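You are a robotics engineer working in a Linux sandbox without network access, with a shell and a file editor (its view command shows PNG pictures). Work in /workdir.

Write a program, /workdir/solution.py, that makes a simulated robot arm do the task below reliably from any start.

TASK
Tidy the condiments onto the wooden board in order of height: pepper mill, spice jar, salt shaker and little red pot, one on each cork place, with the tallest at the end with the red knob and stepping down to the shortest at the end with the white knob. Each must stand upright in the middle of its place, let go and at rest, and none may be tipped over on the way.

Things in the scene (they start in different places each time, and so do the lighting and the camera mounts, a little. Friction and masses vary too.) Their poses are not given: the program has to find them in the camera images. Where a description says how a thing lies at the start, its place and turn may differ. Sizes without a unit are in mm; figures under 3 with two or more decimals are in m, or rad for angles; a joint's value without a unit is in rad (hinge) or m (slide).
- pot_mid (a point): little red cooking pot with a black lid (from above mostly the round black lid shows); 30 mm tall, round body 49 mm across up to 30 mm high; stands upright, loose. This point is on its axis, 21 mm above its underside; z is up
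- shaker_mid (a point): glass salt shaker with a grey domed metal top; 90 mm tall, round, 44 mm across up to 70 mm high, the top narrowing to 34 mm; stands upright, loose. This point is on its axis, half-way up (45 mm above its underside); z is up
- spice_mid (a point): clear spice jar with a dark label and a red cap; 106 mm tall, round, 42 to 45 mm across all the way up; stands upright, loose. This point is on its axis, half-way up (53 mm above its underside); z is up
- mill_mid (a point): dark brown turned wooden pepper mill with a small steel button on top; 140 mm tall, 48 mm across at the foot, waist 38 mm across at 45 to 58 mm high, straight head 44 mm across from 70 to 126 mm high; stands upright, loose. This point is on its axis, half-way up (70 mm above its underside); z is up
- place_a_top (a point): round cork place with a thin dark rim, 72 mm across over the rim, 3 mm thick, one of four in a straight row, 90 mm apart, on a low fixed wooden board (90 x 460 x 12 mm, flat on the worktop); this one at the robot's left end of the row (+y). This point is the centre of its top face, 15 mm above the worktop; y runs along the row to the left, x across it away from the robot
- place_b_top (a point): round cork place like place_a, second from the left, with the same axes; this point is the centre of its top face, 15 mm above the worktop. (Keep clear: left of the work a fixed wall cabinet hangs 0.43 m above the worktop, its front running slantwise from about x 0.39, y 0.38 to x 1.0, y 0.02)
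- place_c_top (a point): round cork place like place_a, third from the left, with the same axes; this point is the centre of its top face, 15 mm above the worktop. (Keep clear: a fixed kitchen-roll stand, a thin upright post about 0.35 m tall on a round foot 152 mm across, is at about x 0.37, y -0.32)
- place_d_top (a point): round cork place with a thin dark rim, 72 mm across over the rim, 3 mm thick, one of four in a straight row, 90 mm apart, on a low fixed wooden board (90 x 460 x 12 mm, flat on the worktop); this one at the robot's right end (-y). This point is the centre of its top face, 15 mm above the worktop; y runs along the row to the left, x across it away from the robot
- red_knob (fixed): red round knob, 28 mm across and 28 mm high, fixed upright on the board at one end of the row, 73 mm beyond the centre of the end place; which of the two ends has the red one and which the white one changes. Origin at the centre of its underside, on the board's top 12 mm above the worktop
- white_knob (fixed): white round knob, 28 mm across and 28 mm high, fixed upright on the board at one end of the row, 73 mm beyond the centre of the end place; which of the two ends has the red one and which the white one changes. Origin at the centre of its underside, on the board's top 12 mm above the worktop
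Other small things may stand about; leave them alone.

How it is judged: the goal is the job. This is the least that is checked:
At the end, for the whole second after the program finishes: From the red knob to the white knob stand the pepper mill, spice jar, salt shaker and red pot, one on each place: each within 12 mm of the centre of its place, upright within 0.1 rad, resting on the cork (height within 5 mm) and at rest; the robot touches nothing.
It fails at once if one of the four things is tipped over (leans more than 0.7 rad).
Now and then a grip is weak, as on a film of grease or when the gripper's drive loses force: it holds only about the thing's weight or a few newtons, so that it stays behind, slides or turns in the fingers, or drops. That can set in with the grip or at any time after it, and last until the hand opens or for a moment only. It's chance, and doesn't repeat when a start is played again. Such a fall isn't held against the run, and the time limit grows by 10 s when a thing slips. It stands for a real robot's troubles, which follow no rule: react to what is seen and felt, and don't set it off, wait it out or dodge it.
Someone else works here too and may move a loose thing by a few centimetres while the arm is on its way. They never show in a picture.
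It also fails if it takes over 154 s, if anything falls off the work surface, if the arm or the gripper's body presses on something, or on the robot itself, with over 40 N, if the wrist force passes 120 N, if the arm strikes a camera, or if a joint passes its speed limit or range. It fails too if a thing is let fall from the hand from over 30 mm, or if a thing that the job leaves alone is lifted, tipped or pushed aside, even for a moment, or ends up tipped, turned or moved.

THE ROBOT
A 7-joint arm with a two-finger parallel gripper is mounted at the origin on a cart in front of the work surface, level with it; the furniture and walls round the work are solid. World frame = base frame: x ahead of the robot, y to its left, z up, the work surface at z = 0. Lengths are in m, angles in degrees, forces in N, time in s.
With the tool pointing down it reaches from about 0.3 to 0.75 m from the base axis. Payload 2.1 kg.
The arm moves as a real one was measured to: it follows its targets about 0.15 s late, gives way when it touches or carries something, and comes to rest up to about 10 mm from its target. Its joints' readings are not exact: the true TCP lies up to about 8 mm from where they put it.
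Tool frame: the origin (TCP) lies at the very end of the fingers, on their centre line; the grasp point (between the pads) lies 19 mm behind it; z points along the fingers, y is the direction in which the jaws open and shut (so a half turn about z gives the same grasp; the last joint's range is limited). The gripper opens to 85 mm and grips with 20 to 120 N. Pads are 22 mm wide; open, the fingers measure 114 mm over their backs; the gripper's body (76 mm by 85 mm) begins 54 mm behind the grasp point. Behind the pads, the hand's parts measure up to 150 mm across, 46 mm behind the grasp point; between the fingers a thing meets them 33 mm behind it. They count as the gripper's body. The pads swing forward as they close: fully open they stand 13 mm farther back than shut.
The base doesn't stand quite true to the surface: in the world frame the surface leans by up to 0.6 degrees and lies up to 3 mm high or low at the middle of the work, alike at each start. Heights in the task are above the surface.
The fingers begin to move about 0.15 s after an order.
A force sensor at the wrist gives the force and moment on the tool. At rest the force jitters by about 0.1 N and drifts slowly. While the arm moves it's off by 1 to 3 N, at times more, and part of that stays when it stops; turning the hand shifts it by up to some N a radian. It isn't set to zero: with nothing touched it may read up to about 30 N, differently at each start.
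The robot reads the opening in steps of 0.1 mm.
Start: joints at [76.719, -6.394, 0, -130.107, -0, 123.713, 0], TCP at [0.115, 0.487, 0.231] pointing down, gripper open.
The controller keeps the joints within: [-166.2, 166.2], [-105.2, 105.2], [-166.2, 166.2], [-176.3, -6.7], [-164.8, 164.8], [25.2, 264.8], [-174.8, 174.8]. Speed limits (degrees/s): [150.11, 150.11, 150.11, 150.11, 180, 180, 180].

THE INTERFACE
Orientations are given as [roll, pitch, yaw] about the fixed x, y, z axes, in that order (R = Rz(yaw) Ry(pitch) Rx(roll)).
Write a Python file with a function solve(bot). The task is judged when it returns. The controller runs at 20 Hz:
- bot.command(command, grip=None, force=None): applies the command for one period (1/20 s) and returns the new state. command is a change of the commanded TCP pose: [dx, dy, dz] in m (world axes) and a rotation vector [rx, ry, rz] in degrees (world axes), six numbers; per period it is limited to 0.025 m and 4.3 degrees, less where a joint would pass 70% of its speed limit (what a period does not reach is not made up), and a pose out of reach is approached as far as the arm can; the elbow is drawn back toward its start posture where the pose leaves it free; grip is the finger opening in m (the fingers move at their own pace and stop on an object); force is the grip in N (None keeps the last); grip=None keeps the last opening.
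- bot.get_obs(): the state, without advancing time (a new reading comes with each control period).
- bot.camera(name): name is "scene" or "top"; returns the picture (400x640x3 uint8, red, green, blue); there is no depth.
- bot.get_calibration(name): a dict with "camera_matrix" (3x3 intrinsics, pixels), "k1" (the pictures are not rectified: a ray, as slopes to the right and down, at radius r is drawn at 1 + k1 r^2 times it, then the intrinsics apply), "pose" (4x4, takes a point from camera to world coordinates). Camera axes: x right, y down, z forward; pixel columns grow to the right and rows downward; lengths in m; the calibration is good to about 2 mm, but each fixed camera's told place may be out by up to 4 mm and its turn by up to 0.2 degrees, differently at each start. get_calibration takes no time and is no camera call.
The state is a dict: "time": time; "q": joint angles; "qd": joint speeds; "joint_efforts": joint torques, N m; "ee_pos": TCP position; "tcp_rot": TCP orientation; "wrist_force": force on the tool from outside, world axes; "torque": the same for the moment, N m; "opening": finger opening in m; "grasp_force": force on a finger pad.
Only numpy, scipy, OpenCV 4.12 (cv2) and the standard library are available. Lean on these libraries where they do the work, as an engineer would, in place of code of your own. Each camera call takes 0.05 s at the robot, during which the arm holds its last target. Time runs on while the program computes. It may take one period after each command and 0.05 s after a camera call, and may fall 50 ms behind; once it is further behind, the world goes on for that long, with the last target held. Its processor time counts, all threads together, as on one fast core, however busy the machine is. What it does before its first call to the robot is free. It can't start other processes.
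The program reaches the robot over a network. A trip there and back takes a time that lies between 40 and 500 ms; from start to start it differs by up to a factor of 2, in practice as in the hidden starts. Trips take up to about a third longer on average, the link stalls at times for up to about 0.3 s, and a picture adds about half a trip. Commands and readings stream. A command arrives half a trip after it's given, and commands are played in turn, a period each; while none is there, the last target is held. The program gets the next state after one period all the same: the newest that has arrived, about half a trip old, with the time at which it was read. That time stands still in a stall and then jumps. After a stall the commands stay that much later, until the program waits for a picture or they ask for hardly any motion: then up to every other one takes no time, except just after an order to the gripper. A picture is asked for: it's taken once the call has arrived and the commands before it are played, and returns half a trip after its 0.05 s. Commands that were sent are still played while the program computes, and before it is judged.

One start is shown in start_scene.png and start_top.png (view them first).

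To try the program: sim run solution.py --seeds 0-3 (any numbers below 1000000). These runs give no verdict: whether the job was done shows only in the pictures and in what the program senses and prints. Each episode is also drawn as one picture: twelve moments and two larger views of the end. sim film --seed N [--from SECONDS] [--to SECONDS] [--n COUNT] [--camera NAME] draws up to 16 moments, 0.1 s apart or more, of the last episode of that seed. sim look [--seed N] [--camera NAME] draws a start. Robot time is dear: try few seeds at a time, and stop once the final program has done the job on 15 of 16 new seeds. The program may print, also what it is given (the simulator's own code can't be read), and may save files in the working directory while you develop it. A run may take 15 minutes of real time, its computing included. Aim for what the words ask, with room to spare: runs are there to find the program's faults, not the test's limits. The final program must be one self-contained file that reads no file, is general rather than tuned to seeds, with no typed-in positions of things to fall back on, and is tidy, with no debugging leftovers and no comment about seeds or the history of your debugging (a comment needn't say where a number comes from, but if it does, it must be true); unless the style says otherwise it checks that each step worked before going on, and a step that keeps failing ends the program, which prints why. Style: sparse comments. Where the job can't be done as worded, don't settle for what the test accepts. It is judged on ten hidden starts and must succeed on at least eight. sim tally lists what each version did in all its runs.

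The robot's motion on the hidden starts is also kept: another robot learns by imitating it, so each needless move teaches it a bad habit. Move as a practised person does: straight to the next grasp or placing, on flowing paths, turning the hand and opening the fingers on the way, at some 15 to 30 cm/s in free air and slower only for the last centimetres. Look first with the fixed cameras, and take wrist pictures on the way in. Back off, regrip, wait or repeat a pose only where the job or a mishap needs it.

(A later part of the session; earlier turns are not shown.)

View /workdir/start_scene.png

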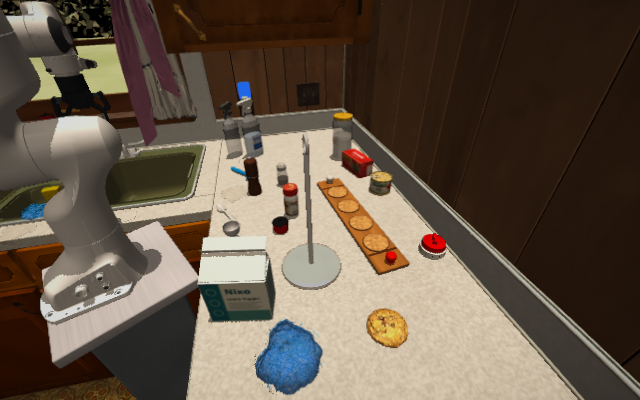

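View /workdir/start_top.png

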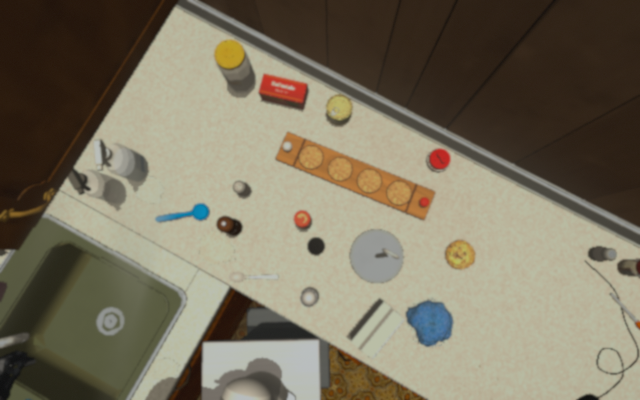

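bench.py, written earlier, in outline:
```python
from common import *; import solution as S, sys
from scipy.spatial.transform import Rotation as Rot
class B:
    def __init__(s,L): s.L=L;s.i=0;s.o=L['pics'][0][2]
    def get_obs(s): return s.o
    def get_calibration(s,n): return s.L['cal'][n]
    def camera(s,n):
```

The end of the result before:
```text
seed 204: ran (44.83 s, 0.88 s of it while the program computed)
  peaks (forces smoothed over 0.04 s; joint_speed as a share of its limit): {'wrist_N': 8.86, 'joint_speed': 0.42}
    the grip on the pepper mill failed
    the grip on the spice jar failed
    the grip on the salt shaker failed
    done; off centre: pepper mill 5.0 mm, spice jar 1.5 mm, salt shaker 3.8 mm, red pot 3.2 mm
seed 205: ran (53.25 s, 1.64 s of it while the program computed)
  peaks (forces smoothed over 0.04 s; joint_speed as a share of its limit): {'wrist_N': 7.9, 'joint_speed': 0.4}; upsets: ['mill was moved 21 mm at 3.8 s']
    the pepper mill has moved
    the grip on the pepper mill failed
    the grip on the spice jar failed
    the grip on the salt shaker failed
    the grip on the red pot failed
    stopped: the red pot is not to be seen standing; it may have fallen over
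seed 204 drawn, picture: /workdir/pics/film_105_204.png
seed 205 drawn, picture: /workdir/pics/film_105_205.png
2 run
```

```bash
cd /workdir; cat > a14.py <<'E'
from bench import *
L=pickle.load(open(sorted(glob.glob('data/fault_*'))[-1],'rb'));b=B(L);j=S.Job(b);P=L['pics']
b.i=len(P)-2;V=j.look('top','scene');t=S.THINGS[3];j.feet=dict(j.places)
cv2.imwrite('pics/z.png',np.hstack([cv2.resize(P[-2][1][110:260,270:470,::-1],None,fx=4,fy=4),cv2.resize(P[-1][1][150:300,250:450,::-1],None,fx=4,fy=4)]))
tiles = S.grid(np.arange(0.35, 0.8, 0.1), np.arange(-0.45, 0.3, 0.1), 0.0).reshape(-1, 3)
print(j.places[t]*1e3)
m=S.match(V,t,tiles,.051,j.feet);print(m.foot*1e3,m[1:])
for z in(0,.015):
  m2=S.match(V,t,[np.r_[m.foot[:2],z]],.03,j.feet);print(m2.foot*1e3,m2[1:])
m=S.match(V,t,[j.places[t]],.06,j.feet);print(m.foot*1e3,m[1:])
E
python3 a14.py
```

View /workdir/pics/z.png

```text
[ 569.9 -376.6   15. ]
[507. 165.   0.] (np.float32(-95.64666), np.float32(-0.24698944), np.float32(1.0))
[506.5 166.    0. ] (np.float32(-96.44846), np.float32(-0.2495836), np.float32(1.0))
[502.5 159.5  15. ] (np.float32(-51.168953), np.float32(-0.12991166), np.float32(1.0))
[ 559.9 -319.6   15. ] (np.float32(-540.3972), np.float32(-1.370183), np.float32(0.81613624))
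```

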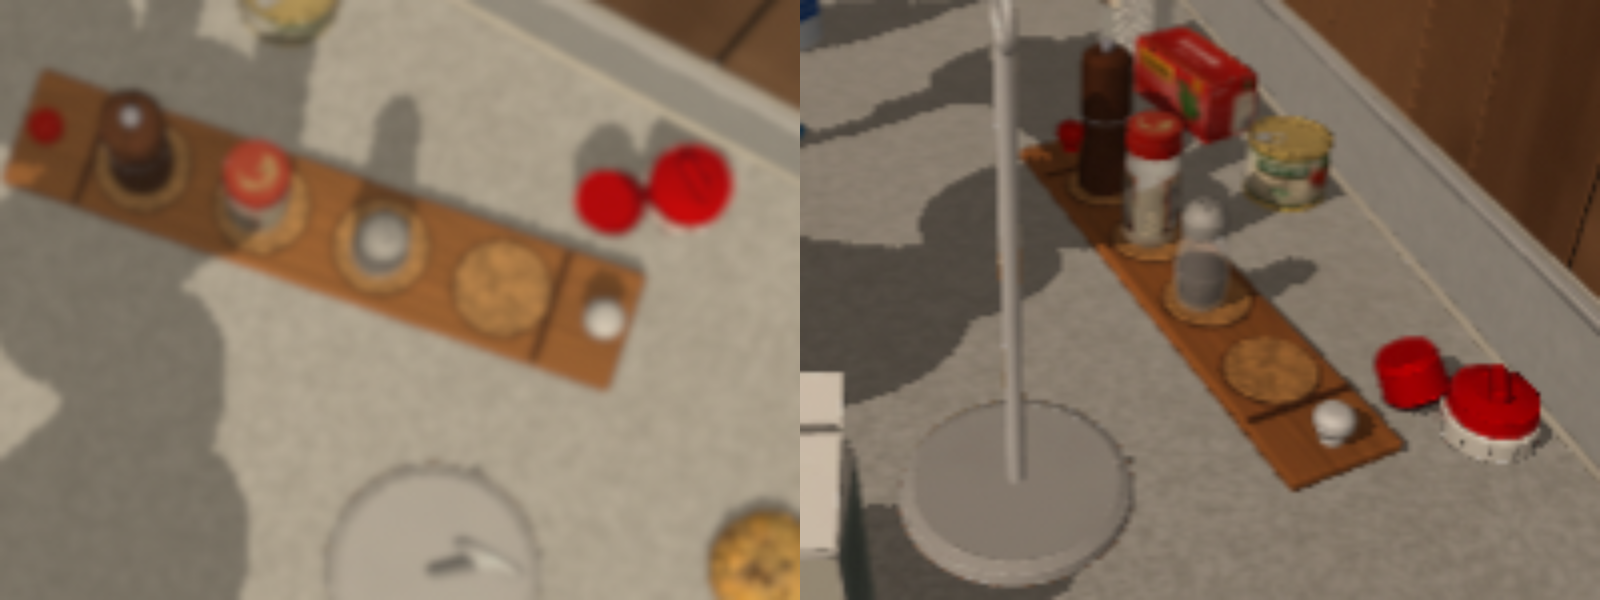

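```bash
cd /workdir; sed -n '1,396p' solution.py; awk 'length>120' solution.py; md5sum solution.py
```

```bash
cd /workdir; sim run solution.py --seeds 300-307 | grep -vE "printed|drawn"
```

```text
"""Stand four condiments on the board in order of height, tallest at the red knob."""
from collections import Counter, deque, namedtuple

import cv2
import numpy as np
from scipy import ndimage
from scipy.spatial.transform import Rotation

cv2.setNumThreads(1)

DT = 0.05
UP = np.array([0.0, 0.0, 1.0])
FLAT = np.array([1.0, 1.0, 0.0])
OPEN, GRIP_FORCE = 0.085, 40.0
SAG = 0.002  # a carried thing hangs this much lower than the joints tell
BOARD_Z, CORK_Z = 0.012, 0.015
POST, POST_HEIGHT = np.array([0.37, -0.32, 0.0]), 0.35
CABINET_CORNER = np.array([0.39, 0.38])
WITHDRAWN = np.array([0.40, -0.10, 0.17])  # the top camera sees the board past the arm
ASIDE = np.array([0.33, 0.20, 0.22])  # both cameras see the whole work

# Colour relative to the worktop's, its spread through shading, its noise,
# and how readily it passes for the backdrop.
COLOURS = {
    "dark wood": ((0.25, 0.15, 0.10), 0.25, 0.025, 0.1),
    "wood": ((0.45, 0.28, 0.18), 0.25, 0.025, 0.1),
    "steel": ((0.70, 0.68, 0.72), 0.25, 0.04, 0.3),
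    "label": ((0.48, 0.43, 0.38), 0.33, 0.035, 0.25),
    "glass": ((0.66, 0.65, 0.64), 0.22, 0.02, 0.5),
    "cap side": ((0.48, 0.06, 0.04), 0.28, 0.035, 0.1),
    "cap": ((0.80, 0.36, 0.26), 0.30, 0.07, 0.1),
    "filling": ((0.37, 0.35, 0.35), 0.22, 0.015, 0.15),
    "metal": ((0.48, 0.47, 0.46), 0.27, 0.015, 0.3),
    "dome": ((0.72, 0.71, 0.71), 0.25, 0.015, 0.3),
    "enamel": ((0.48, 0.03, 0.04), 0.28, 0.03, 0.1),
    "lid": ((0.13, 0.12, 0.12), 0.30, 0.02, 0.1),
}
EDGE_WEIGHT = 8.0

# hold: TCP height over the foot; width: opening when held;
# bands: (bottom, top, bottom radius, top radius in mm, colour), drawn in turn.
Thing = namedtuple("Thing", "name height radius hold width bands")
THINGS = (
    Thing("pepper mill", 0.140, 0.024, 0.101, 0.043,
          ((0, 20, 24, 24, "dark wood"), (20, 48, 23, 19, "dark wood"),
           (48, 70, 19, 21, "dark wood"), (70, 126, 22, 22, "dark wood"),
           (126, 134, 21, 14, "wood"), (135, 140, 6, 5, "steel"))),
    Thing("spice jar", 0.106, 0.0225, 0.068, 0.044,
          ((0, 68, 22, 22, "label"), (68, 86, 21, 21, "glass"),
           (86, 106, 22.5, 22.5, "cap side"), (106, 106, 22, 22, "cap"))),
    Thing("salt shaker", 0.090, 0.022, 0.052, 0.035,
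          ((0, 42, 21, 21, "glass"), (2, 28, 19, 19, "filling"), (52, 64, 19, 17, "glass"),
           (66, 78, 17, 17, "metal"), (79, 88, 16, 8, "dome"))),
    Thing("red pot", 0.030, 0.0245, 0.011, 0.046,
          ((3, 30, 21, 24, "enamel"), (31, 31, 24, 24, "lid"))),
)


class Failure(Exception):
    """A step that cannot be made to work."""


def unit(v):
    return v / np.linalg.norm(v, axis=-1, keepdims=True)


def apart(a, b):
    return np.linalg.norm((a - b)[..., :2], axis=-1)


def circle(count):
    a = np.linspace(0, 2 * np.pi, count, endpoint=False)
    return np.c_[np.cos(a), np.sin(a), 0 * a]


def grid(xs, ys, z):
    x, y = np.meshgrid(xs, ys, indexing="ij")
    return np.dstack([x, y, np.full_like(x, z)])


# ---------------------------------------------------------------- seeing

def sample(image, pixels, how=cv2.INTER_LINEAR):
    at = np.asarray(pixels, np.float32)
    out = cv2.remap(image, at.reshape(-1, at.shape[-2], 2), None, how,
                    borderMode=cv2.BORDER_REPLICATE)
    return out.reshape(at.shape[:-1] + image.shape[2:])


def colour_odds(pixels, common, colour, shading, noise, disguise):
    """Log odds of a surface's colour, under shading, haze and a warm or cool cast, against the backdrop."""
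    haze = 0.7 - np.array(colour)
    c = colour + 0.1 * haze
    spreads = np.array([shading * c, 0.17 * haze, 0.06 * c * [1, 0, -0.6]])
    cov = spreads.T @ spreads + noise ** 2 * np.eye(3)
    whiten = np.linalg.inv(np.linalg.cholesky(cov))
    d = cv2.transform(pixels, np.c_[whiten, -whiten @ c])
    density = (1 + cv2.transform(d * d, np.ones((1, 3))) / 6) ** -4.5 * np.float32(np.linalg.det(whiten) / 15)
    return np.log(density / common + disguise)


def edge_field(layers, faint):
    """Edge directions as double-angle vectors, so that light and dark sides count alike."""
    smooth = cv2.GaussianBlur(layers, (0, 0), 0.6)
    gx, gy = (np.atleast_3d(cv2.Sobel(smooth, -1, *order, scale=0.125)) for order in ((1, 0), (0, 1)))
    xx, yy, xy = ((a * b).sum(-1) for a, b in ((gx, gx), (gy, gy), (gx, gy)))
    return np.dstack([xx - yy, 2 * xy]) / (xx + yy + faint ** 2)[..., None]


class Camera:
    def __init__(self, calibration):
        self.matrix, self.k1 = calibration["camera_matrix"], calibration["k1"]
        self.rot, self.pos = calibration["pose"][:3, :3], calibration["pose"][:3, 3].copy()

    def project(self, points):
        c = (points - self.pos) @ self.rot
        slope = c[..., :2] / c[..., 2:]
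        slope = slope * (1 + self.k1 * (slope ** 2).sum(-1, keepdims=True))
        return slope * np.diag(self.matrix)[:2] + self.matrix[:2, 2]

    def outlines(self, thing, foot):
        ring = circle(24)
        return [(self.project(foot + np.vstack([ring * r0 + UP * z0, ring * r1 + UP * z1]) / 1000), colour)
                for z0, z1, r0, r1, colour in thing.bands]

    def sprite(self, thing, foot):
        """The corner pixel of the thing's picture and each colour's cover of it."""
        outlines = self.outlines(thing, foot)
        points = np.vstack([o for o, _ in outlines])
        corner = np.floor(points.min(0)).astype(int) - 2
        size = np.ceil(points.max(0)).astype(int) + 3 - corner
        colours = list(dict.fromkeys(c for _, c in outlines))
        fine = np.zeros(size[::-1] * 4, np.uint8)
        for outline, colour in outlines:
            hull = cv2.convexHull(np.int32(((outline - corner) * 4 + 1.5) * 16))
            cv2.fillConvexPoly(fine, hull, colours.index(colour) + 1, shift=4)
        return corner, {c: cv2.resize(np.float32(fine == i + 1), tuple(size), interpolation=cv2.INTER_AREA)
                        for i, c in enumerate(colours)}


class View:
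    """One picture, in colours relative to the worktop's."""

    def __init__(self, camera, picture):
        self.camera = camera
        self.work = camera.project(grid(np.arange(0.36, 0.72, 0.005), np.arange(-0.42, 0.24, 0.005), 0.0))
        pixels = np.float32(sample(picture, self.work)).reshape(-1, 3)
        light = pixels.sum(1)
        low, high = np.percentile(light, [60, 90])
        self.image = np.float32(picture) / np.median(pixels[(light >= low) & (light <= high)], axis=0)
        self.free = np.ones(picture.shape[:2], np.uint8)

    @staticmethod
    def bins(pixels):
        r, g, b = np.moveaxis(pixels, -1, 0)
        return tuple(np.clip(v, 0, 39).astype(int)
                     for v in (g / 0.035, (r - g) / 0.025 + 10.5, (g - b) / 0.025 + 20.5))

    def backdrop(self, things, near):
        """The density of colours between the things, above all near one point."""
        around = self.camera.project(near + grid(*[np.linspace(-0.09, 0.09, 100)] * 2, 0.0))
        free = self.unhidden(things)
        pixels = np.vstack([sample(self.image, at)[sample(free, at) > 0] for at in (self.work, around)])
        counts = np.bincount(np.ravel_multi_index(self.bins(pixels), (40,) * 3), minlength=40 ** 3)
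        density = np.float32(counts / (len(pixels) * 0.035 * 0.025 ** 2)).reshape((40,) * 3)
        return ndimage.gaussian_filter(density, 0.8, truncate=3) + 1

    def hide(self, rods):
        """Leave out the pixels covered by rods: (one end, other end, radius)."""
        for a, b, radius in rods:
            ends = np.array([a, b])
            depth = ((ends - self.camera.pos) @ self.camera.rot[:, 2]).mean()
            u, v = np.int32(self.camera.project(ends) * 16)
            width = int(2 * radius * self.camera.matrix[0, 0] / max(depth, 0.1) + 0.5)
            cv2.line(self.free, tuple(u), tuple(v), 0, max(width, 1), shift=4)

    def unhidden(self, others):
        free = self.free.copy()
        for thing, foot in others.items():
            for outline, _ in self.camera.outlines(thing, foot):
                cv2.fillConvexPoly(free, cv2.convexHull(np.int32(outline * 16)), 0, shift=4)
        return free

    def score(self, thing, foot, spots, free, backdrop):
        """Log evidence for the thing at each spot near foot, its area in view, and its whole area."""
        corner, covers = self.camera.sprite(thing, foot)
        shift = self.camera.project(spots) - self.camera.project(foot)
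        first = np.floor(shift.reshape(-1, 2).min(0)).astype(int) - 2
        last = np.ceil(shift.reshape(-1, 2).max(0)).astype(int) + 3
        whole = sum(covers.values())
        size = last - first + whole.shape[::-1]
        window = tuple(size), tuple(corner + first + (size - 1) / 2)
        pixels = cv2.getRectSubPix(self.image, *window)
        shown = np.float32(cv2.getRectSubPix(free, *window))
        common = backdrop[self.bins(pixels)]
        evidence = sum(cv2.matchTemplate(shown * colour_odds(pixels, common, *COLOURS[c]), cover, cv2.TM_CCORR)
                       for c, cover in covers.items())
        edges = edge_field(np.log(pixels + 0.15), 0.04) * cv2.erode(shown, np.ones((3, 3)))[..., None]
        outline = edge_field(np.dstack(list(covers.values())), 0.3)
        evidence += EDGE_WEIGHT * cv2.matchTemplate(edges, outline, cv2.TM_CCORR)
        seen = cv2.matchTemplate(shown, whole, cv2.TM_CCORR)
        return np.array([sample(evidence, shift - first, cv2.INTER_CUBIC), sample(seen, shift - first),
                         np.full(shift.shape[:-1], whole.sum())])


# quality: mean evidence a pixel; share: the part of the thing that is in view.
Match = namedtuple("Match", "foot evidence quality share")


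def match(views, thing, guesses, reach, others):
    """The best place for the thing's foot within reach of any of the guesses."""
    rest = {t: foot for t, foot in others.items() if t is not thing}
    free = [view.unhidden(rest) for view in views]

    def best(centre, half, step, backdrops):
        offsets = np.arange(-half, half + step / 2, step)
        spots = grid(centre[0] + offsets, centre[1] + offsets, centre[2])
        evidence, seen, whole = sum(view.score(thing, centre, spots, *setting)
                                    for view, *setting in zip(views, free, backdrops))
        possible = abs(np.linalg.norm(spots, axis=-1) - 0.525) < 0.225
        for foot in rest.values():
            possible &= apart(spots, foot) > 0.04
        evidence = np.where(possible, evidence, -1e4)
        i = np.unravel_index(evidence.argmax(), evidence.shape)
        return Match(spots[i], evidence[i], evidence[i] / max(seen[i], 1), seen[i] / whole[i])

    def without(shape, foot):
        return [view.backdrop({**rest, shape: foot}, foot) for view in views]

    if reach > 0.02:
        # Wherever it stands, the thing itself must not be learnt as backdrop.
        wide = 1000 * (reach + thing.radius / 2)
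        backdrops = without(thing._replace(bands=((0, 1000 * thing.height, wide, wide, None),)), guesses[0])
        rough = sorted((best(guess, reach, 0.003, backdrops) for guess in guesses), key=lambda m: -m.evidence)
        guesses, reach = [m.foot for m in rough[:4]], 0.01
    return max((best(guess, reach, 0.0005, without(thing, guess)) for guess in guesses), key=lambda m: m.evidence)


def sure(found, quality=1.5):
    return found.quality > quality and found.share > 0.25


def row(pose, offsets=(0.135, 0.045, -0.045, -0.135)):
    """Points along the board at cork height, from its left end to its right."""
    x, y, yaw = pose
    return np.array([x, y, CORK_Z]) + np.outer(offsets, [-np.sin(yaw), np.cos(yaw), 0])


def find_board(view):
    """The board's rough pose: the best fit of its rectangle to what is wood-coloured."""
    step = 0.005
    spots = grid(np.arange(0.3, 0.85, step), np.arange(-0.65, 0.3, step), BOARD_Z)
    red, green, blue = np.moveaxis(sample(view.image, view.camera.project(spots)), -1, 0)
    wood = np.float32((blue < 0.8 * red) & (green > 0.45 * red))
    kernel = grid(*[np.arange(-54, 55) * step] * 2, 0.0)
    fits = []
    for yaw in np.radians(np.arange(-60, 61, 2)):
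        x, y, _ = np.moveaxis(abs(kernel @ Rotation.from_euler("z", yaw).as_matrix()), -1, 0)
        inside = np.float32((x < 0.047) & (y < 0.232))
        around = np.float32((x < 0.07) & (y < 0.255)) - inside
        _, cover, _, (j, i) = cv2.minMaxLoc(cv2.filter2D(wood, -1, inside / inside.sum() - around / around.sum()))
        fits.append((cover, *spots[i, j, :2], yaw))
    if max(fits)[0] < 0.5:
        raise Failure("the board is not to be seen")
    return np.array(max(fits)[1:])


def fit_board(view, pose):
    """Refine the board's pose on the dark rims of the cork places."""
    grey = np.log(view.image[..., :2].sum(-1) + 0.05)
    ring = circle(48)
    for step, count in ((0.003, 6), (0.0015, 2), (0.0005, 3)):
        shifts = np.arange(-count, count + 1) * step
        poses = pose + np.array([(x, y, a) for x in shifts for y in shifts for a in np.arange(-2, 3) * 4 * step])
        centres = np.array([row(p) for p in poses])[:, :, None]
        inside, rim, outside = (
            sample(grey, view.camera.project(centres + ring * r - UP * drop).reshape(len(poses), -1, 2),
                   cv2.INTER_CUBIC) for r, drop in ((0.030, 0), (0.0352, 0.001), (0.041, 0.003)))
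        contrast = np.clip(inside + outside - 2 * rim, -0.5, 0.5).mean(1)
        pose = poses[contrast.argmax()]
    if contrast.max() < 0.08:
        raise Failure("the cork places are not to be seen")
    return pose


def find_post(view):
    """The post as this camera sees it: two upright edges 11 mm apart."""
    across = unit(np.cross(POST - view.camera.pos, UP))
    feet = POST + np.outer(np.arange(-0.02, 0.02, 0.0005), across)
    lines = feet[:, None] + np.outer(np.linspace(0.02, 0.25, 60), UP)
    grey = sample(view.image.mean(-1), view.camera.project(lines))
    edges = np.median(np.abs(np.gradient(grey, axis=0)), axis=1)
    return feet[11 + (edges[:-22] * edges[22:]).argmax()]


# ---------------------------------------------------------------- planning

def attitude(yaw, lean=0.0):
    """The hand pointing down, leaning about the line of its jaws."""
    return Rotation.from_euler("xyz", [np.pi, lean, yaw])


def hand_parts(opening):
    """The hand as upright cylinders: underside in the tool frame, and radius."""
    swing = 0.013 * (opening / OPEN) ** 2
    fingers = [(0, side * (opening / 2 + out), -back - swing, radius) for side in (-1, 1)
               for out, back, radius in ((0.005, 0.0, 0.014), (0.013, 0.04, 0.02))]
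    return np.array(fingers + [(0, 0, -0.07, 0.043), (0, 0, -0.13, 0.045)])


def arm_rods(pos, rot):
    """Wrist and forearm for one TCP pose or many, with the elbow up."""
    axis = rot.apply(UP)
    top = pos - 0.28 * axis
    reach = np.linalg.norm(top[..., :2], axis=-1, keepdims=True)
    pitch = np.radians(np.interp(reach, [0.4, 0.67, 0.75], [60, 36, 25]))
    forearm = unit(top * FLAT) * np.cos(pitch) - UP * np.sin(pitch)
    left = unit(np.cross(forearm, axis))
    wrist = top - 0.088 * np.cross(axis, left)
    return [(pos - 0.09 * axis, pos - 0.17 * axis, 0.045), (pos - 0.2 * axis, top - 0.04 * axis, 0.055),
            (top, wrist, 0.055), (wrist, wrist + 0.08 * left, 0.055),
            (wrist + 0.09 * left, wrist + 0.06 * left - 0.2 * forearm, 0.04),
            (wrist - 0.21 * forearm, wrist - 0.38 * forearm, 0.06)]


def post_gap(pos, rot):
    jaws, axis = rot.apply([0, 0.055, 0]), rot.apply(UP)
    rods = arm_rods(pos, rot) + [(pos - 0.06 * axis - jaws, pos - 0.06 * axis + jaws, 0.025)]
    gaps = []
    for a, b, radius in rods:
        points = np.linspace(a, b, 6)
        gaps.append(np.hypot(apart(points, POST), np.maximum(points[..., 2] - POST_HEIGHT, 0)).min() - radius)
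    return min(gaps) - 0.008


def gaps(pos, rot, parts, obstacles):
    """For each pose, hand part and obstacle (x, y, height, radius): the gap sideways,
    and the TCP height at which the part passes just over."""
    offsets = np.einsum("nij,pj->npi", rot.as_matrix().reshape(-1, 3, 3), parts[:, :3])[:, :, None]
    sideways = apart(pos.reshape(-1, 1, 1, 3) + offsets, obstacles[:, :3]) - parts[:, 3:] - obstacles[:, 3]
    return sideways, obstacles[:, 2] - offsets[..., 2]


def ease(distance, speed, ramp=9):
    """Progress from 0 to 1, a value each period, at a steady speed between soft ends."""
    steady = np.ones(max(1, int(np.ceil(abs(distance) / speed / DT))))
    progress = np.cumsum(np.convolve(steady, np.hanning(ramp + 2)[1:-1]))
    return progress / progress[-1]


def delayed(progress, delay, count):
    return np.interp(np.arange(count) - delay, np.arange(len(progress)), progress, left=0)


def route(start, rot0, end, rot1, parts, obstacles, clear, drop, loaded=False):
    """A flowing path that rises to `clear` before leaving, passes round or over the
    obstacles, and comes down by at least `drop` at its end. Loads are kept low."""
    turn = (rot1 * rot0.inv()).as_rotvec()
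    side = np.cross(UP, end - start) / max(apart(end, start), 0.15)
    s = np.linspace(0, 1, 41)

    def along(progress, bow):
        p = progress[:, None]
        return (start + (end - start) * p + side * bow * 4 * p * (1 - p),
                Rotation.from_rotvec(turn * p) * rot0)

    def wait(upright, level, height, floor, across):
        """Periods by which the move across must follow the one between level and height."""
        rise = level + (height - level) * upright
        due = np.minimum(np.interp(across, s, floor), height - 0.002)
        return max(0, (np.searchsorted(rise, due) - np.arange(len(across))).max())

    options = []
    for bow in (0, 0.03, -0.03, 0.06, -0.06, 0.1, -0.1, 0.14, -0.14):
        pos, rot = along(s, bow)
        length = apart(pos[1:], pos[:-1]).sum()
        sideways, over = gaps(pos, rot, parts, obstacles)
        ends = np.where(sideways[[0, -1]] > 0.008, sideways[[0, -1]] - 0.002, 1).min(0)
        floor = np.where(sideways < np.minimum(0.03, ends), over + 0.02, 0).max((1, 2))
        floor[1:3] = np.maximum(floor[1:3], clear)
        floor[[0, -1]] = 0
        height = max(floor.max() + 0.003, start[2], end[2] + drop)
        across = ease(max(length, 0.25 * np.linalg.norm(turn)), 0.27, 11)
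        up, down = ease(height - start[2], 0.22, 7), ease(height - end[2], 0.22, 11)
        lead = wait(up, start[2], height, floor, across)
        trail = max(6 if loaded else 2, wait(down, end[2], height, floor[::-1], across))
        count = max(lead + len(across) + trail, len(up) + len(down) - 4)
        pos, rot = along(delayed(across, lead, count), bow)
        pos[:, 2] = (start[2] + (height - start[2]) * delayed(up, 0, count)
                     - (height - end[2]) * delayed(down, count - len(down), count))
        reach = np.linalg.norm(pos[:, :2], axis=1)
        risk = (max(0, 0.04 - post_gap(pos, rot)) + max(0, 0.17 - apart(pos[:, :2], CABINET_CORNER).min())
                + max(0, reach.max() - max(0.69, reach[0], reach[-1])) + max(0, 0.36 - reach.min()))
        options.append((count * DT + abs(bow) + 100 * risk + (6 * height if loaded else 0), pos, rot))
    return min(options, key=lambda option: option[0])[1:]

6902c9feef5466ec9f1c8560b9c0c217  solution.py
```

```text
seed 300: ran (34.28 s, 0.67 s of it while the program computed)
  peaks (forces smoothed over 0.04 s; joint_speed as a share of its limit): {'wrist_N': 8.74, 'joint_speed': 0.39}; upsets: ['mill was moved 15 mm at 3.2 s']
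    the pepper mill has moved
    done; off centre: pepper mill 6.2 mm, spice jar 1.6 mm, salt shaker 2.1 mm, red pot 2.5 mm
seed 301: ran (34.46 s, 0.88 s of it while the program computed)
  peaks (forces smoothed over 0.04 s; joint_speed as a share of its limit): {'wrist_N': 9.4, 'joint_speed': 0.43}; upsets: ['mill was moved 23 mm at 3.4 s']
    the pepper mill has moved
    done; off centre: pepper mill 2.2 mm, spice jar 1.5 mm, salt shaker 3.6 mm, red pot 2.5 mm
seed 302: ran (40.73 s, 1.31 s of it while the program computed)
  peaks (forces smoothed over 0.04 s; joint_speed as a share of its limit): {'wrist_N': 8.47, 'joint_speed': 0.41}; upsets: ['mill was moved 35 mm at 4.0 s']
    the pepper mill has moved
    the grip on the red pot failed
    done; off centre: pepper mill 4.5 mm, spice jar 4.6 mm, salt shaker 2.1 mm, red pot 5.0 mm
seed 303: ran (40.35 s, 0.78 s of it while the program computed)
  peaks (forces smoothed over 0.04 s; joint_speed as a share of its limit): {'wrist_N': 9.77, 'joint_speed': 0.4}
    the grip on the spice jar failed
    done; off centre: pepper mill 7.4 mm, spice jar 3.6 mm, salt shaker 1.6 mm, red pot 2.9 mm
seed 304: ran (39.06 s, 0.76 s of it while the program computed)
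  peaks (forces smoothed over 0.04 s; joint_speed as a share of its limit): {'wrist_N': 10.05, 'joint_speed': 0.4}
    the grip on the salt shaker failed
    done; off centre: pepper mill 1.6 mm, spice jar 2.5 mm, salt shaker 4.5 mm, red pot 2.9 mm
seed 305: ran (41.88 s, 1.48 s of it while the program computed)
  peaks (forces smoothed over 0.04 s; joint_speed as a share of its limit): {'wrist_N': 9.25, 'joint_speed': 0.39}; upsets: ['mill was moved 32 mm at 4.1 s']
    the pepper mill has moved
    the grip on the pepper mill failed
    the pepper mill has moved
    done; off centre: pepper mill 2.5 mm, spice jar 2.9 mm, salt shaker 4.7 mm, red pot 2.5 mm
seed 306: ran (33.12 s, 0.88 s of it while the program computed)
  peaks (forces smoothed over 0.04 s; joint_speed as a share of its limit): {'wrist_N': 6.96, 'joint_speed': 0.48}; upsets: ['mill was moved 31 mm at 2.9 s']
    the pepper mill has moved
    done; off centre: pepper mill 6.7 mm, spice jar 1.4 mm, salt shaker 1.6 mm, red pot 1.1 mm
seed 307: ran (34.65 s, 1.18 s of it while the program computed)
  peaks (forces smoothed over 0.04 s; joint_speed as a share of its limit): {'wrist_N': 8.1, 'joint_speed': 0.39}
    done; off centre: pepper mill 2.7 mm, spice jar 5.1 mm, salt shaker 1.1 mm, red pot 2.1 mm
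8 run
```

```bash
cd /workdir; sim film --seed 305 --from 6.3 --to 9.3 --n 16; python3 - <<'E'
import cv2,glob,os,numpy as np
f=max(glob.glob('pics/part_*305.png'),key=os.path.getmtime);i=cv2.imread(f);h,w=i.shape[0]//4,i.shape[1]//4
t=[cv2.resize(i[r*h+70:r*h+145,c*w+85:c*w+165],None,fx=4.5,fy=4.5,interpolation=cv2.INTER_CUBIC) for r in range(4) for c in range(4)]
cv2.imwrite('pics/z.png',np.vstack([np.hstack(t[k:k+4]) for k in range(0,16,4)]))
E
sim run solution.py --seeds 308-315 | grep -vE "printed|drawn"
```

View /workdir/pics/z.png

```text
picture: /workdir/pics/part_1_305.png
seed 308: ran (34.24 s, 0.8 s of it while the program computed)
  peaks (forces smoothed over 0.04 s; joint_speed as a share of its limit): {'wrist_N': 7.78, 'joint_speed': 0.4}; upsets: ['mill was moved 21 mm at 3.4 s']
    the pepper mill has moved
    done; off centre: pepper mill 2.1 mm, spice jar 2.2 mm, salt shaker 3.4 mm, red pot 1.1 mm
seed 309: ran (35.01 s, 0.8 s of it while the program computed)
  peaks (forces smoothed over 0.04 s; joint_speed as a share of its limit): {'wrist_N': 9.84, 'joint_speed': 0.38}
    done; off centre: pepper mill 5.1 mm, spice jar 2.1 mm, salt shaker 5.0 mm, red pot 3.2 mm
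seed 310: ran (35.58 s, 0.81 s of it while the program computed)
  peaks (forces smoothed over 0.04 s; joint_speed as a share of its limit): {'wrist_N': 6.96, 'joint_speed': 0.42}
    done; off centre: pepper mill 2.5 mm, spice jar 1.6 mm, salt shaker 1.1 mm, red pot 2.1 mm
seed 311: ran (35.13 s, 1.16 s of it while the program computed)
  peaks (forces smoothed over 0.04 s; joint_speed as a share of its limit): {'wrist_N': 8.56, 'joint_speed': 0.41}
    done; off centre: pepper mill 2.5 mm, spice jar 3.6 mm, salt shaker 3.4 mm, red pot 2.1 mm
seed 312: ran (35.14 s, 1.1 s of it while the program computed)
  peaks (forces smoothed over 0.04 s; joint_speed as a share of its limit): {'wrist_N': 8.27, 'joint_speed': 0.42}; upsets: ['mill was moved 31 mm at 4.1 s']
    the pepper mill has moved
    done; off centre: pepper mill 1.5 mm, spice jar 1.6 mm, salt shaker 1.1 mm, red pot 2.2 mm
seed 313: ran (33.77 s, 0.68 s of it while the program computed)
  peaks (forces smoothed over 0.04 s; joint_speed as a share of its limit): {'wrist_N': 6.89, 'joint_speed': 0.42}; upsets: ['mill was moved 16 mm at 3.1 s']
    the pepper mill has moved
    done; off centre: pepper mill 3.5 mm, spice jar 1.1 mm, salt shaker 2.5 mm, red pot 2.0 mm
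seed 314: ran (35.13 s, 0.85 s of it while the program computed)
  peaks (forces smoothed over 0.04 s; joint_speed as a share of its limit): {'wrist_N': 6.99, 'joint_speed': 0.39}; upsets: ['mill was moved 18 mm at 4.1 s']
    the pepper mill has moved
    done; off centre: pepper mill 1.1 mm, spice jar 1.8 mm, salt shaker 3.2 mm, red pot 4.3 mm
seed 315: ran (34.27 s, 1.0 s of it while the program computed)
  peaks (forces smoothed over 0.04 s; joint_speed as a share of its limit): {'wrist_N': 8.69, 'joint_speed': 0.42}
    done; off centre: pepper mill 1.8 mm, spice jar 3.4 mm, salt shaker 3.4 mm, red pot 2.1 mm
8 run
```

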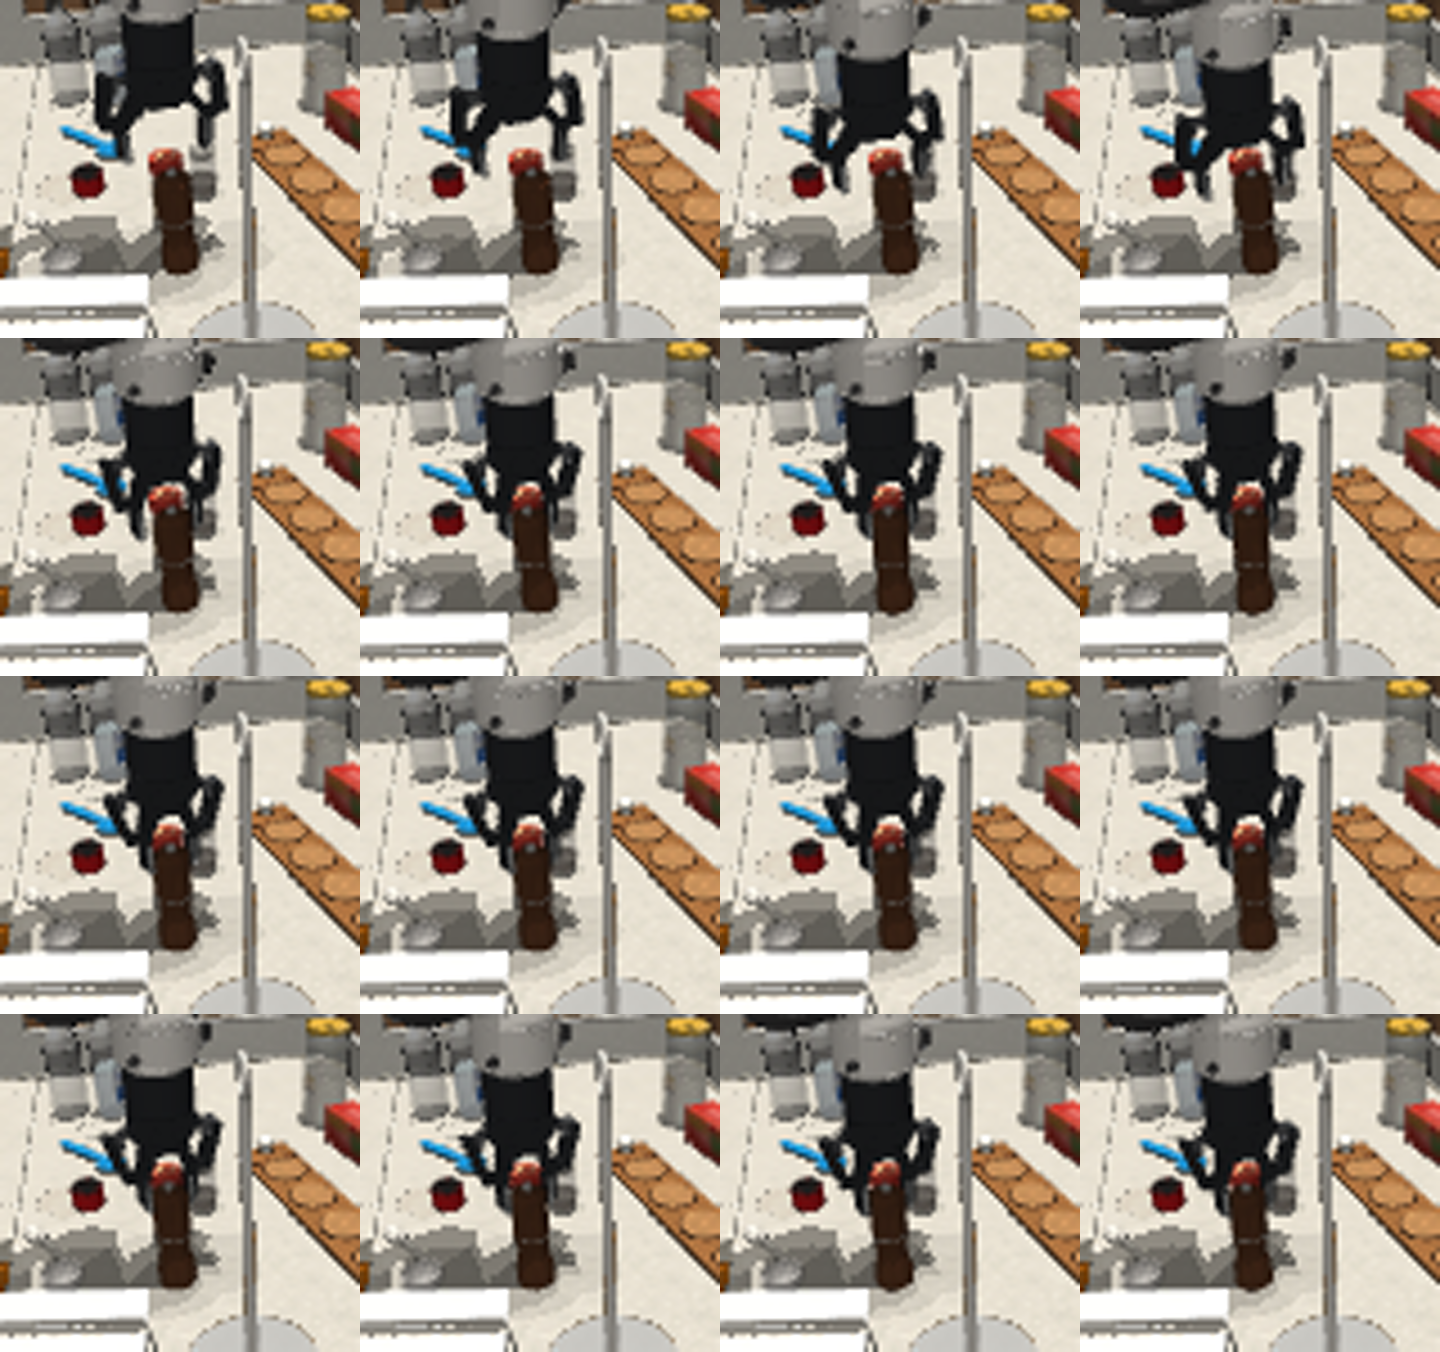

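```bash
cd /workdir; md5sum solution.py; sim tally 2>&1 | tail -30; ls -t pics | head -30
```

```text
6902c9feef5466ec9f1c8560b9c0c217  solution.py
version 1, cap.py: 60 runs, on seeds 0-19,100-139; peak wrist force 0 N, highest fall 0 mm, largest shift of a thing to be left alone 0 mm
version 2, explore.py: 3 runs, on seeds 0-2; peak wrist force 9 N, highest fall 0 mm, largest shift of a thing to be left alone 0 mm
version 3, dev.py: 30 runs, on seeds 0-17,19-26,204-205; peak wrist force 40 N, highest fall 0 mm, largest shift of a thing to be left alone 0 mm
version 4, fault.py: 2 runs, on seeds 18-19; peak wrist force 10 N, highest fall 14 mm, largest shift of a thing to be left alone 0 mm
version 5, solution.py: 8 runs, on seeds 200-207; peak wrist force 13 N, highest fall 20 mm, largest shift of a thing to be left alone 0 mm
version 6, fault.py: 2 runs, on seeds 204-205; peak wrist force 9 N, highest fall 47 mm, largest shift of a thing to be left alone 0 mm
version 7, solution.py as it stands: 16 runs, on seeds 300-315; peak wrist force 10 N, highest fall 0 mm, largest shift of a thing to be left alone 0 mm
film_121_315.png
film_121_314.png
film_121_313.png
film_121_312.png
film_121_311.png
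film_121_310.png
film_121_309.png
film_121_308.png
z.png
part_1_305.png
film_113_307.png
film_113_306.png
film_113_305.png
film_113_304.png
film_113_303.png
film_113_302.png
film_113_301.png
film_113_300.png
film_105_205.png
film_105_204.png
film_103_205.png
film_103_204.png
part_0_202.png
film_101_207.png
film_101_206.png
film_101_205.png
film_101_204.png
film_101_203.png
film_101_202.png
film_101_201.png
```

View /workdir/pics/film_113_305.png

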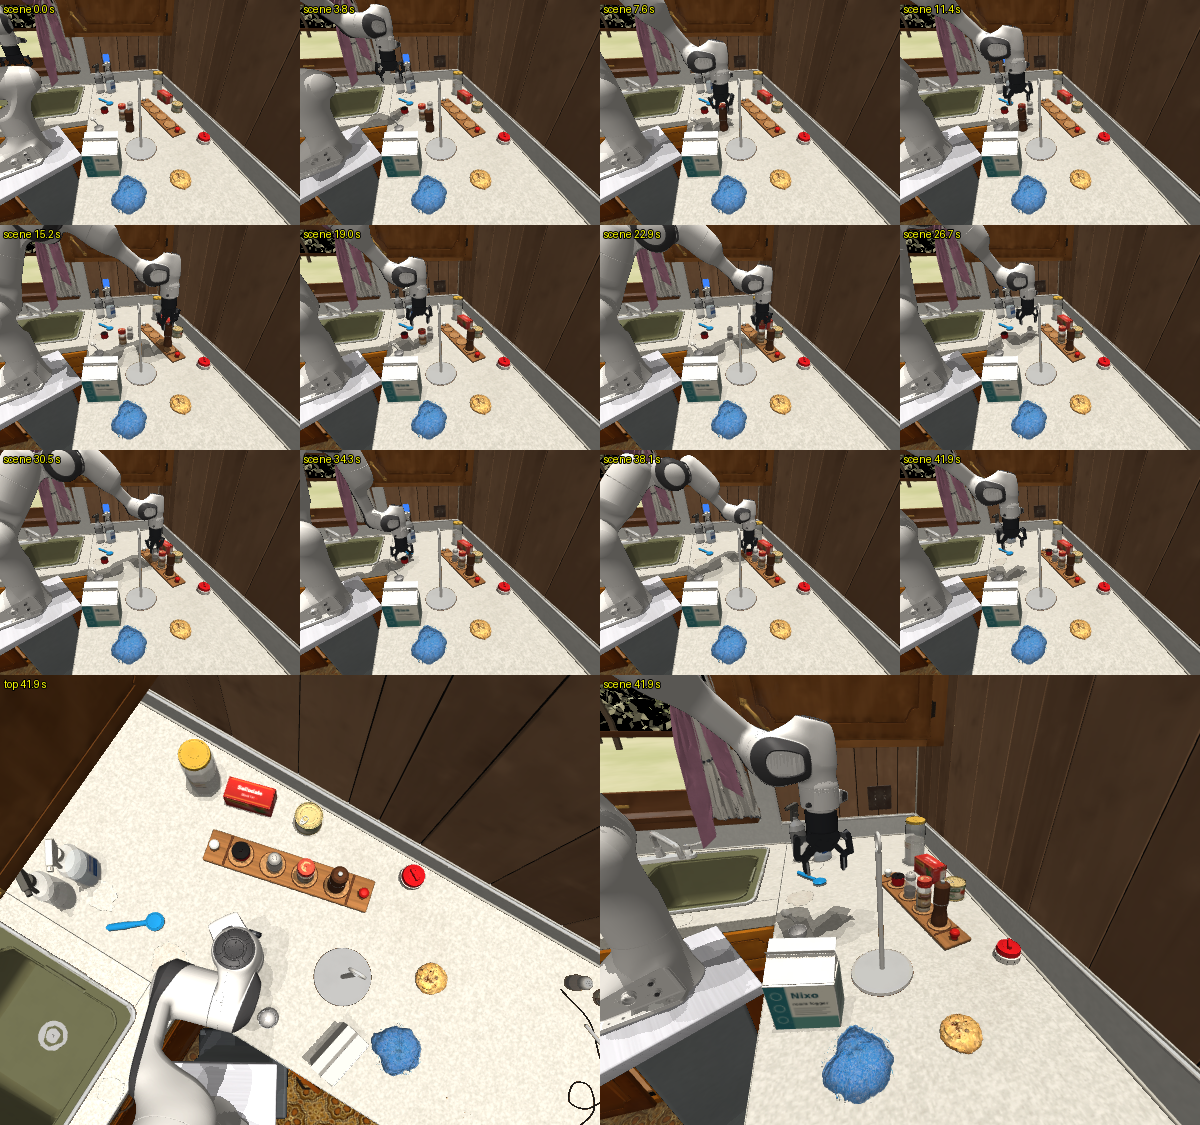

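```bash
cd /workdir; python3 -c "
import cv2,glob,numpy as np
t=[]
for s in range(300,316):
    im=cv2.imread(glob.glob(f'pics/film_*_{s}.png')[0])
    a=im[780:960,170:430]; b=im[820:1000,840:1020]
    c=cv2.resize(np.hstack([a,b]),None,fx=1.1,fy=1.1)
    cv2.putText(c,str(s),(3,15),0,.5,(255,0,0),2); t.append(c)
cv2.imwrite('pics/ends.png',np.vstack([np.hstack(t[i:i+4]) for i in range(0,16,4)]))"
```

View /workdir/pics/ends.png

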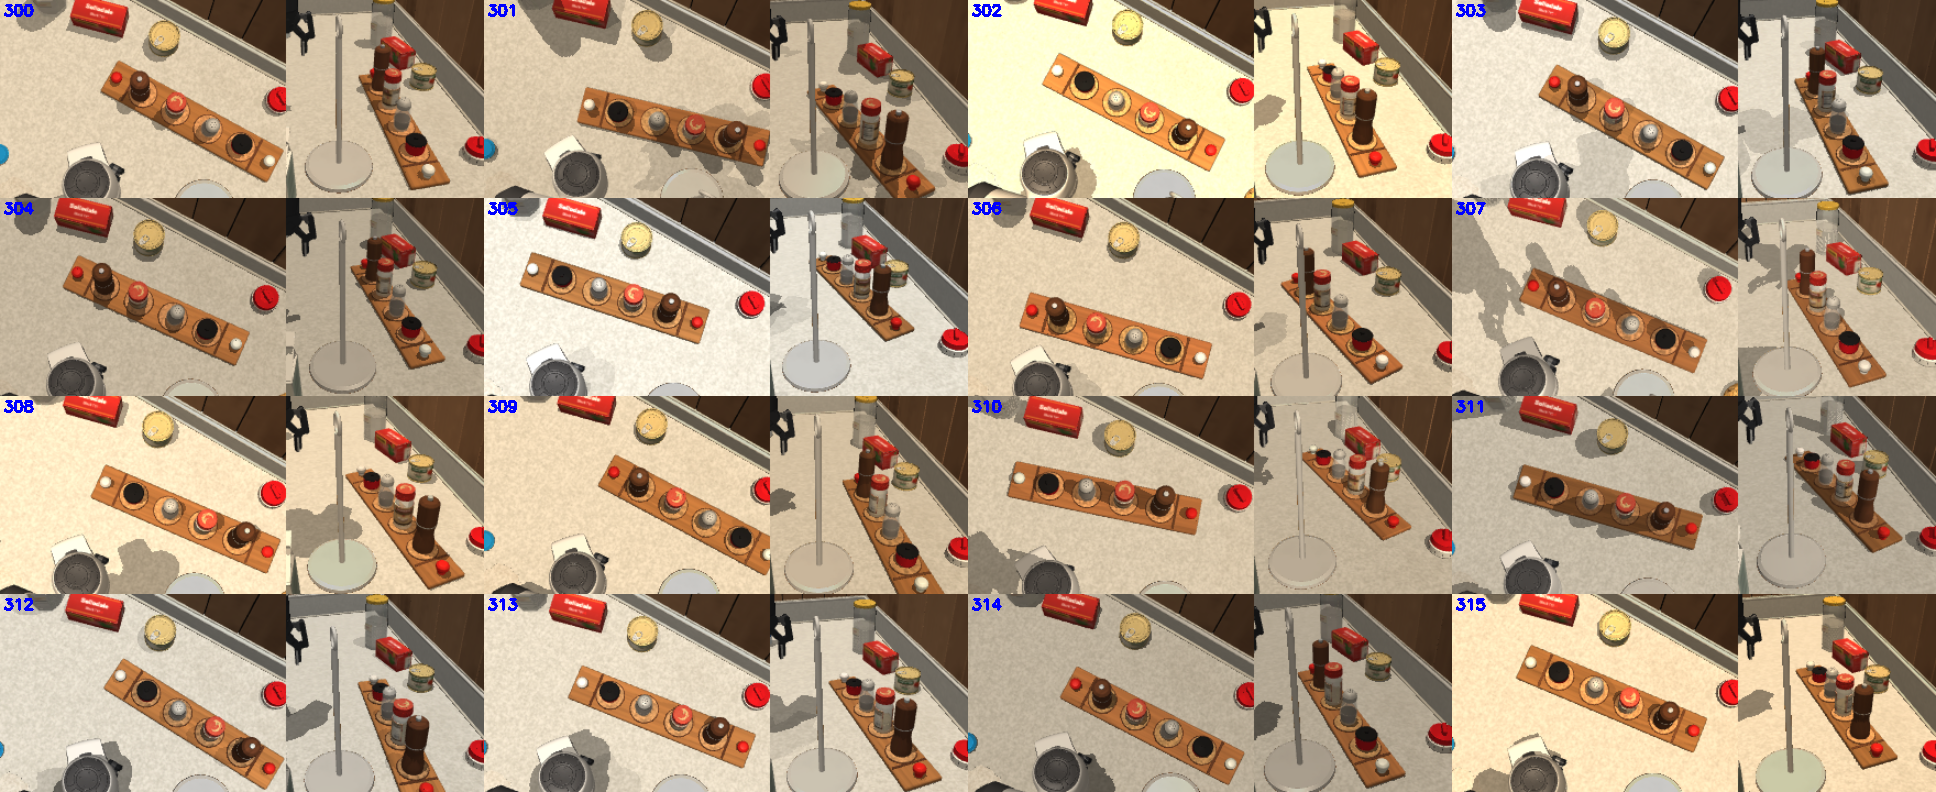

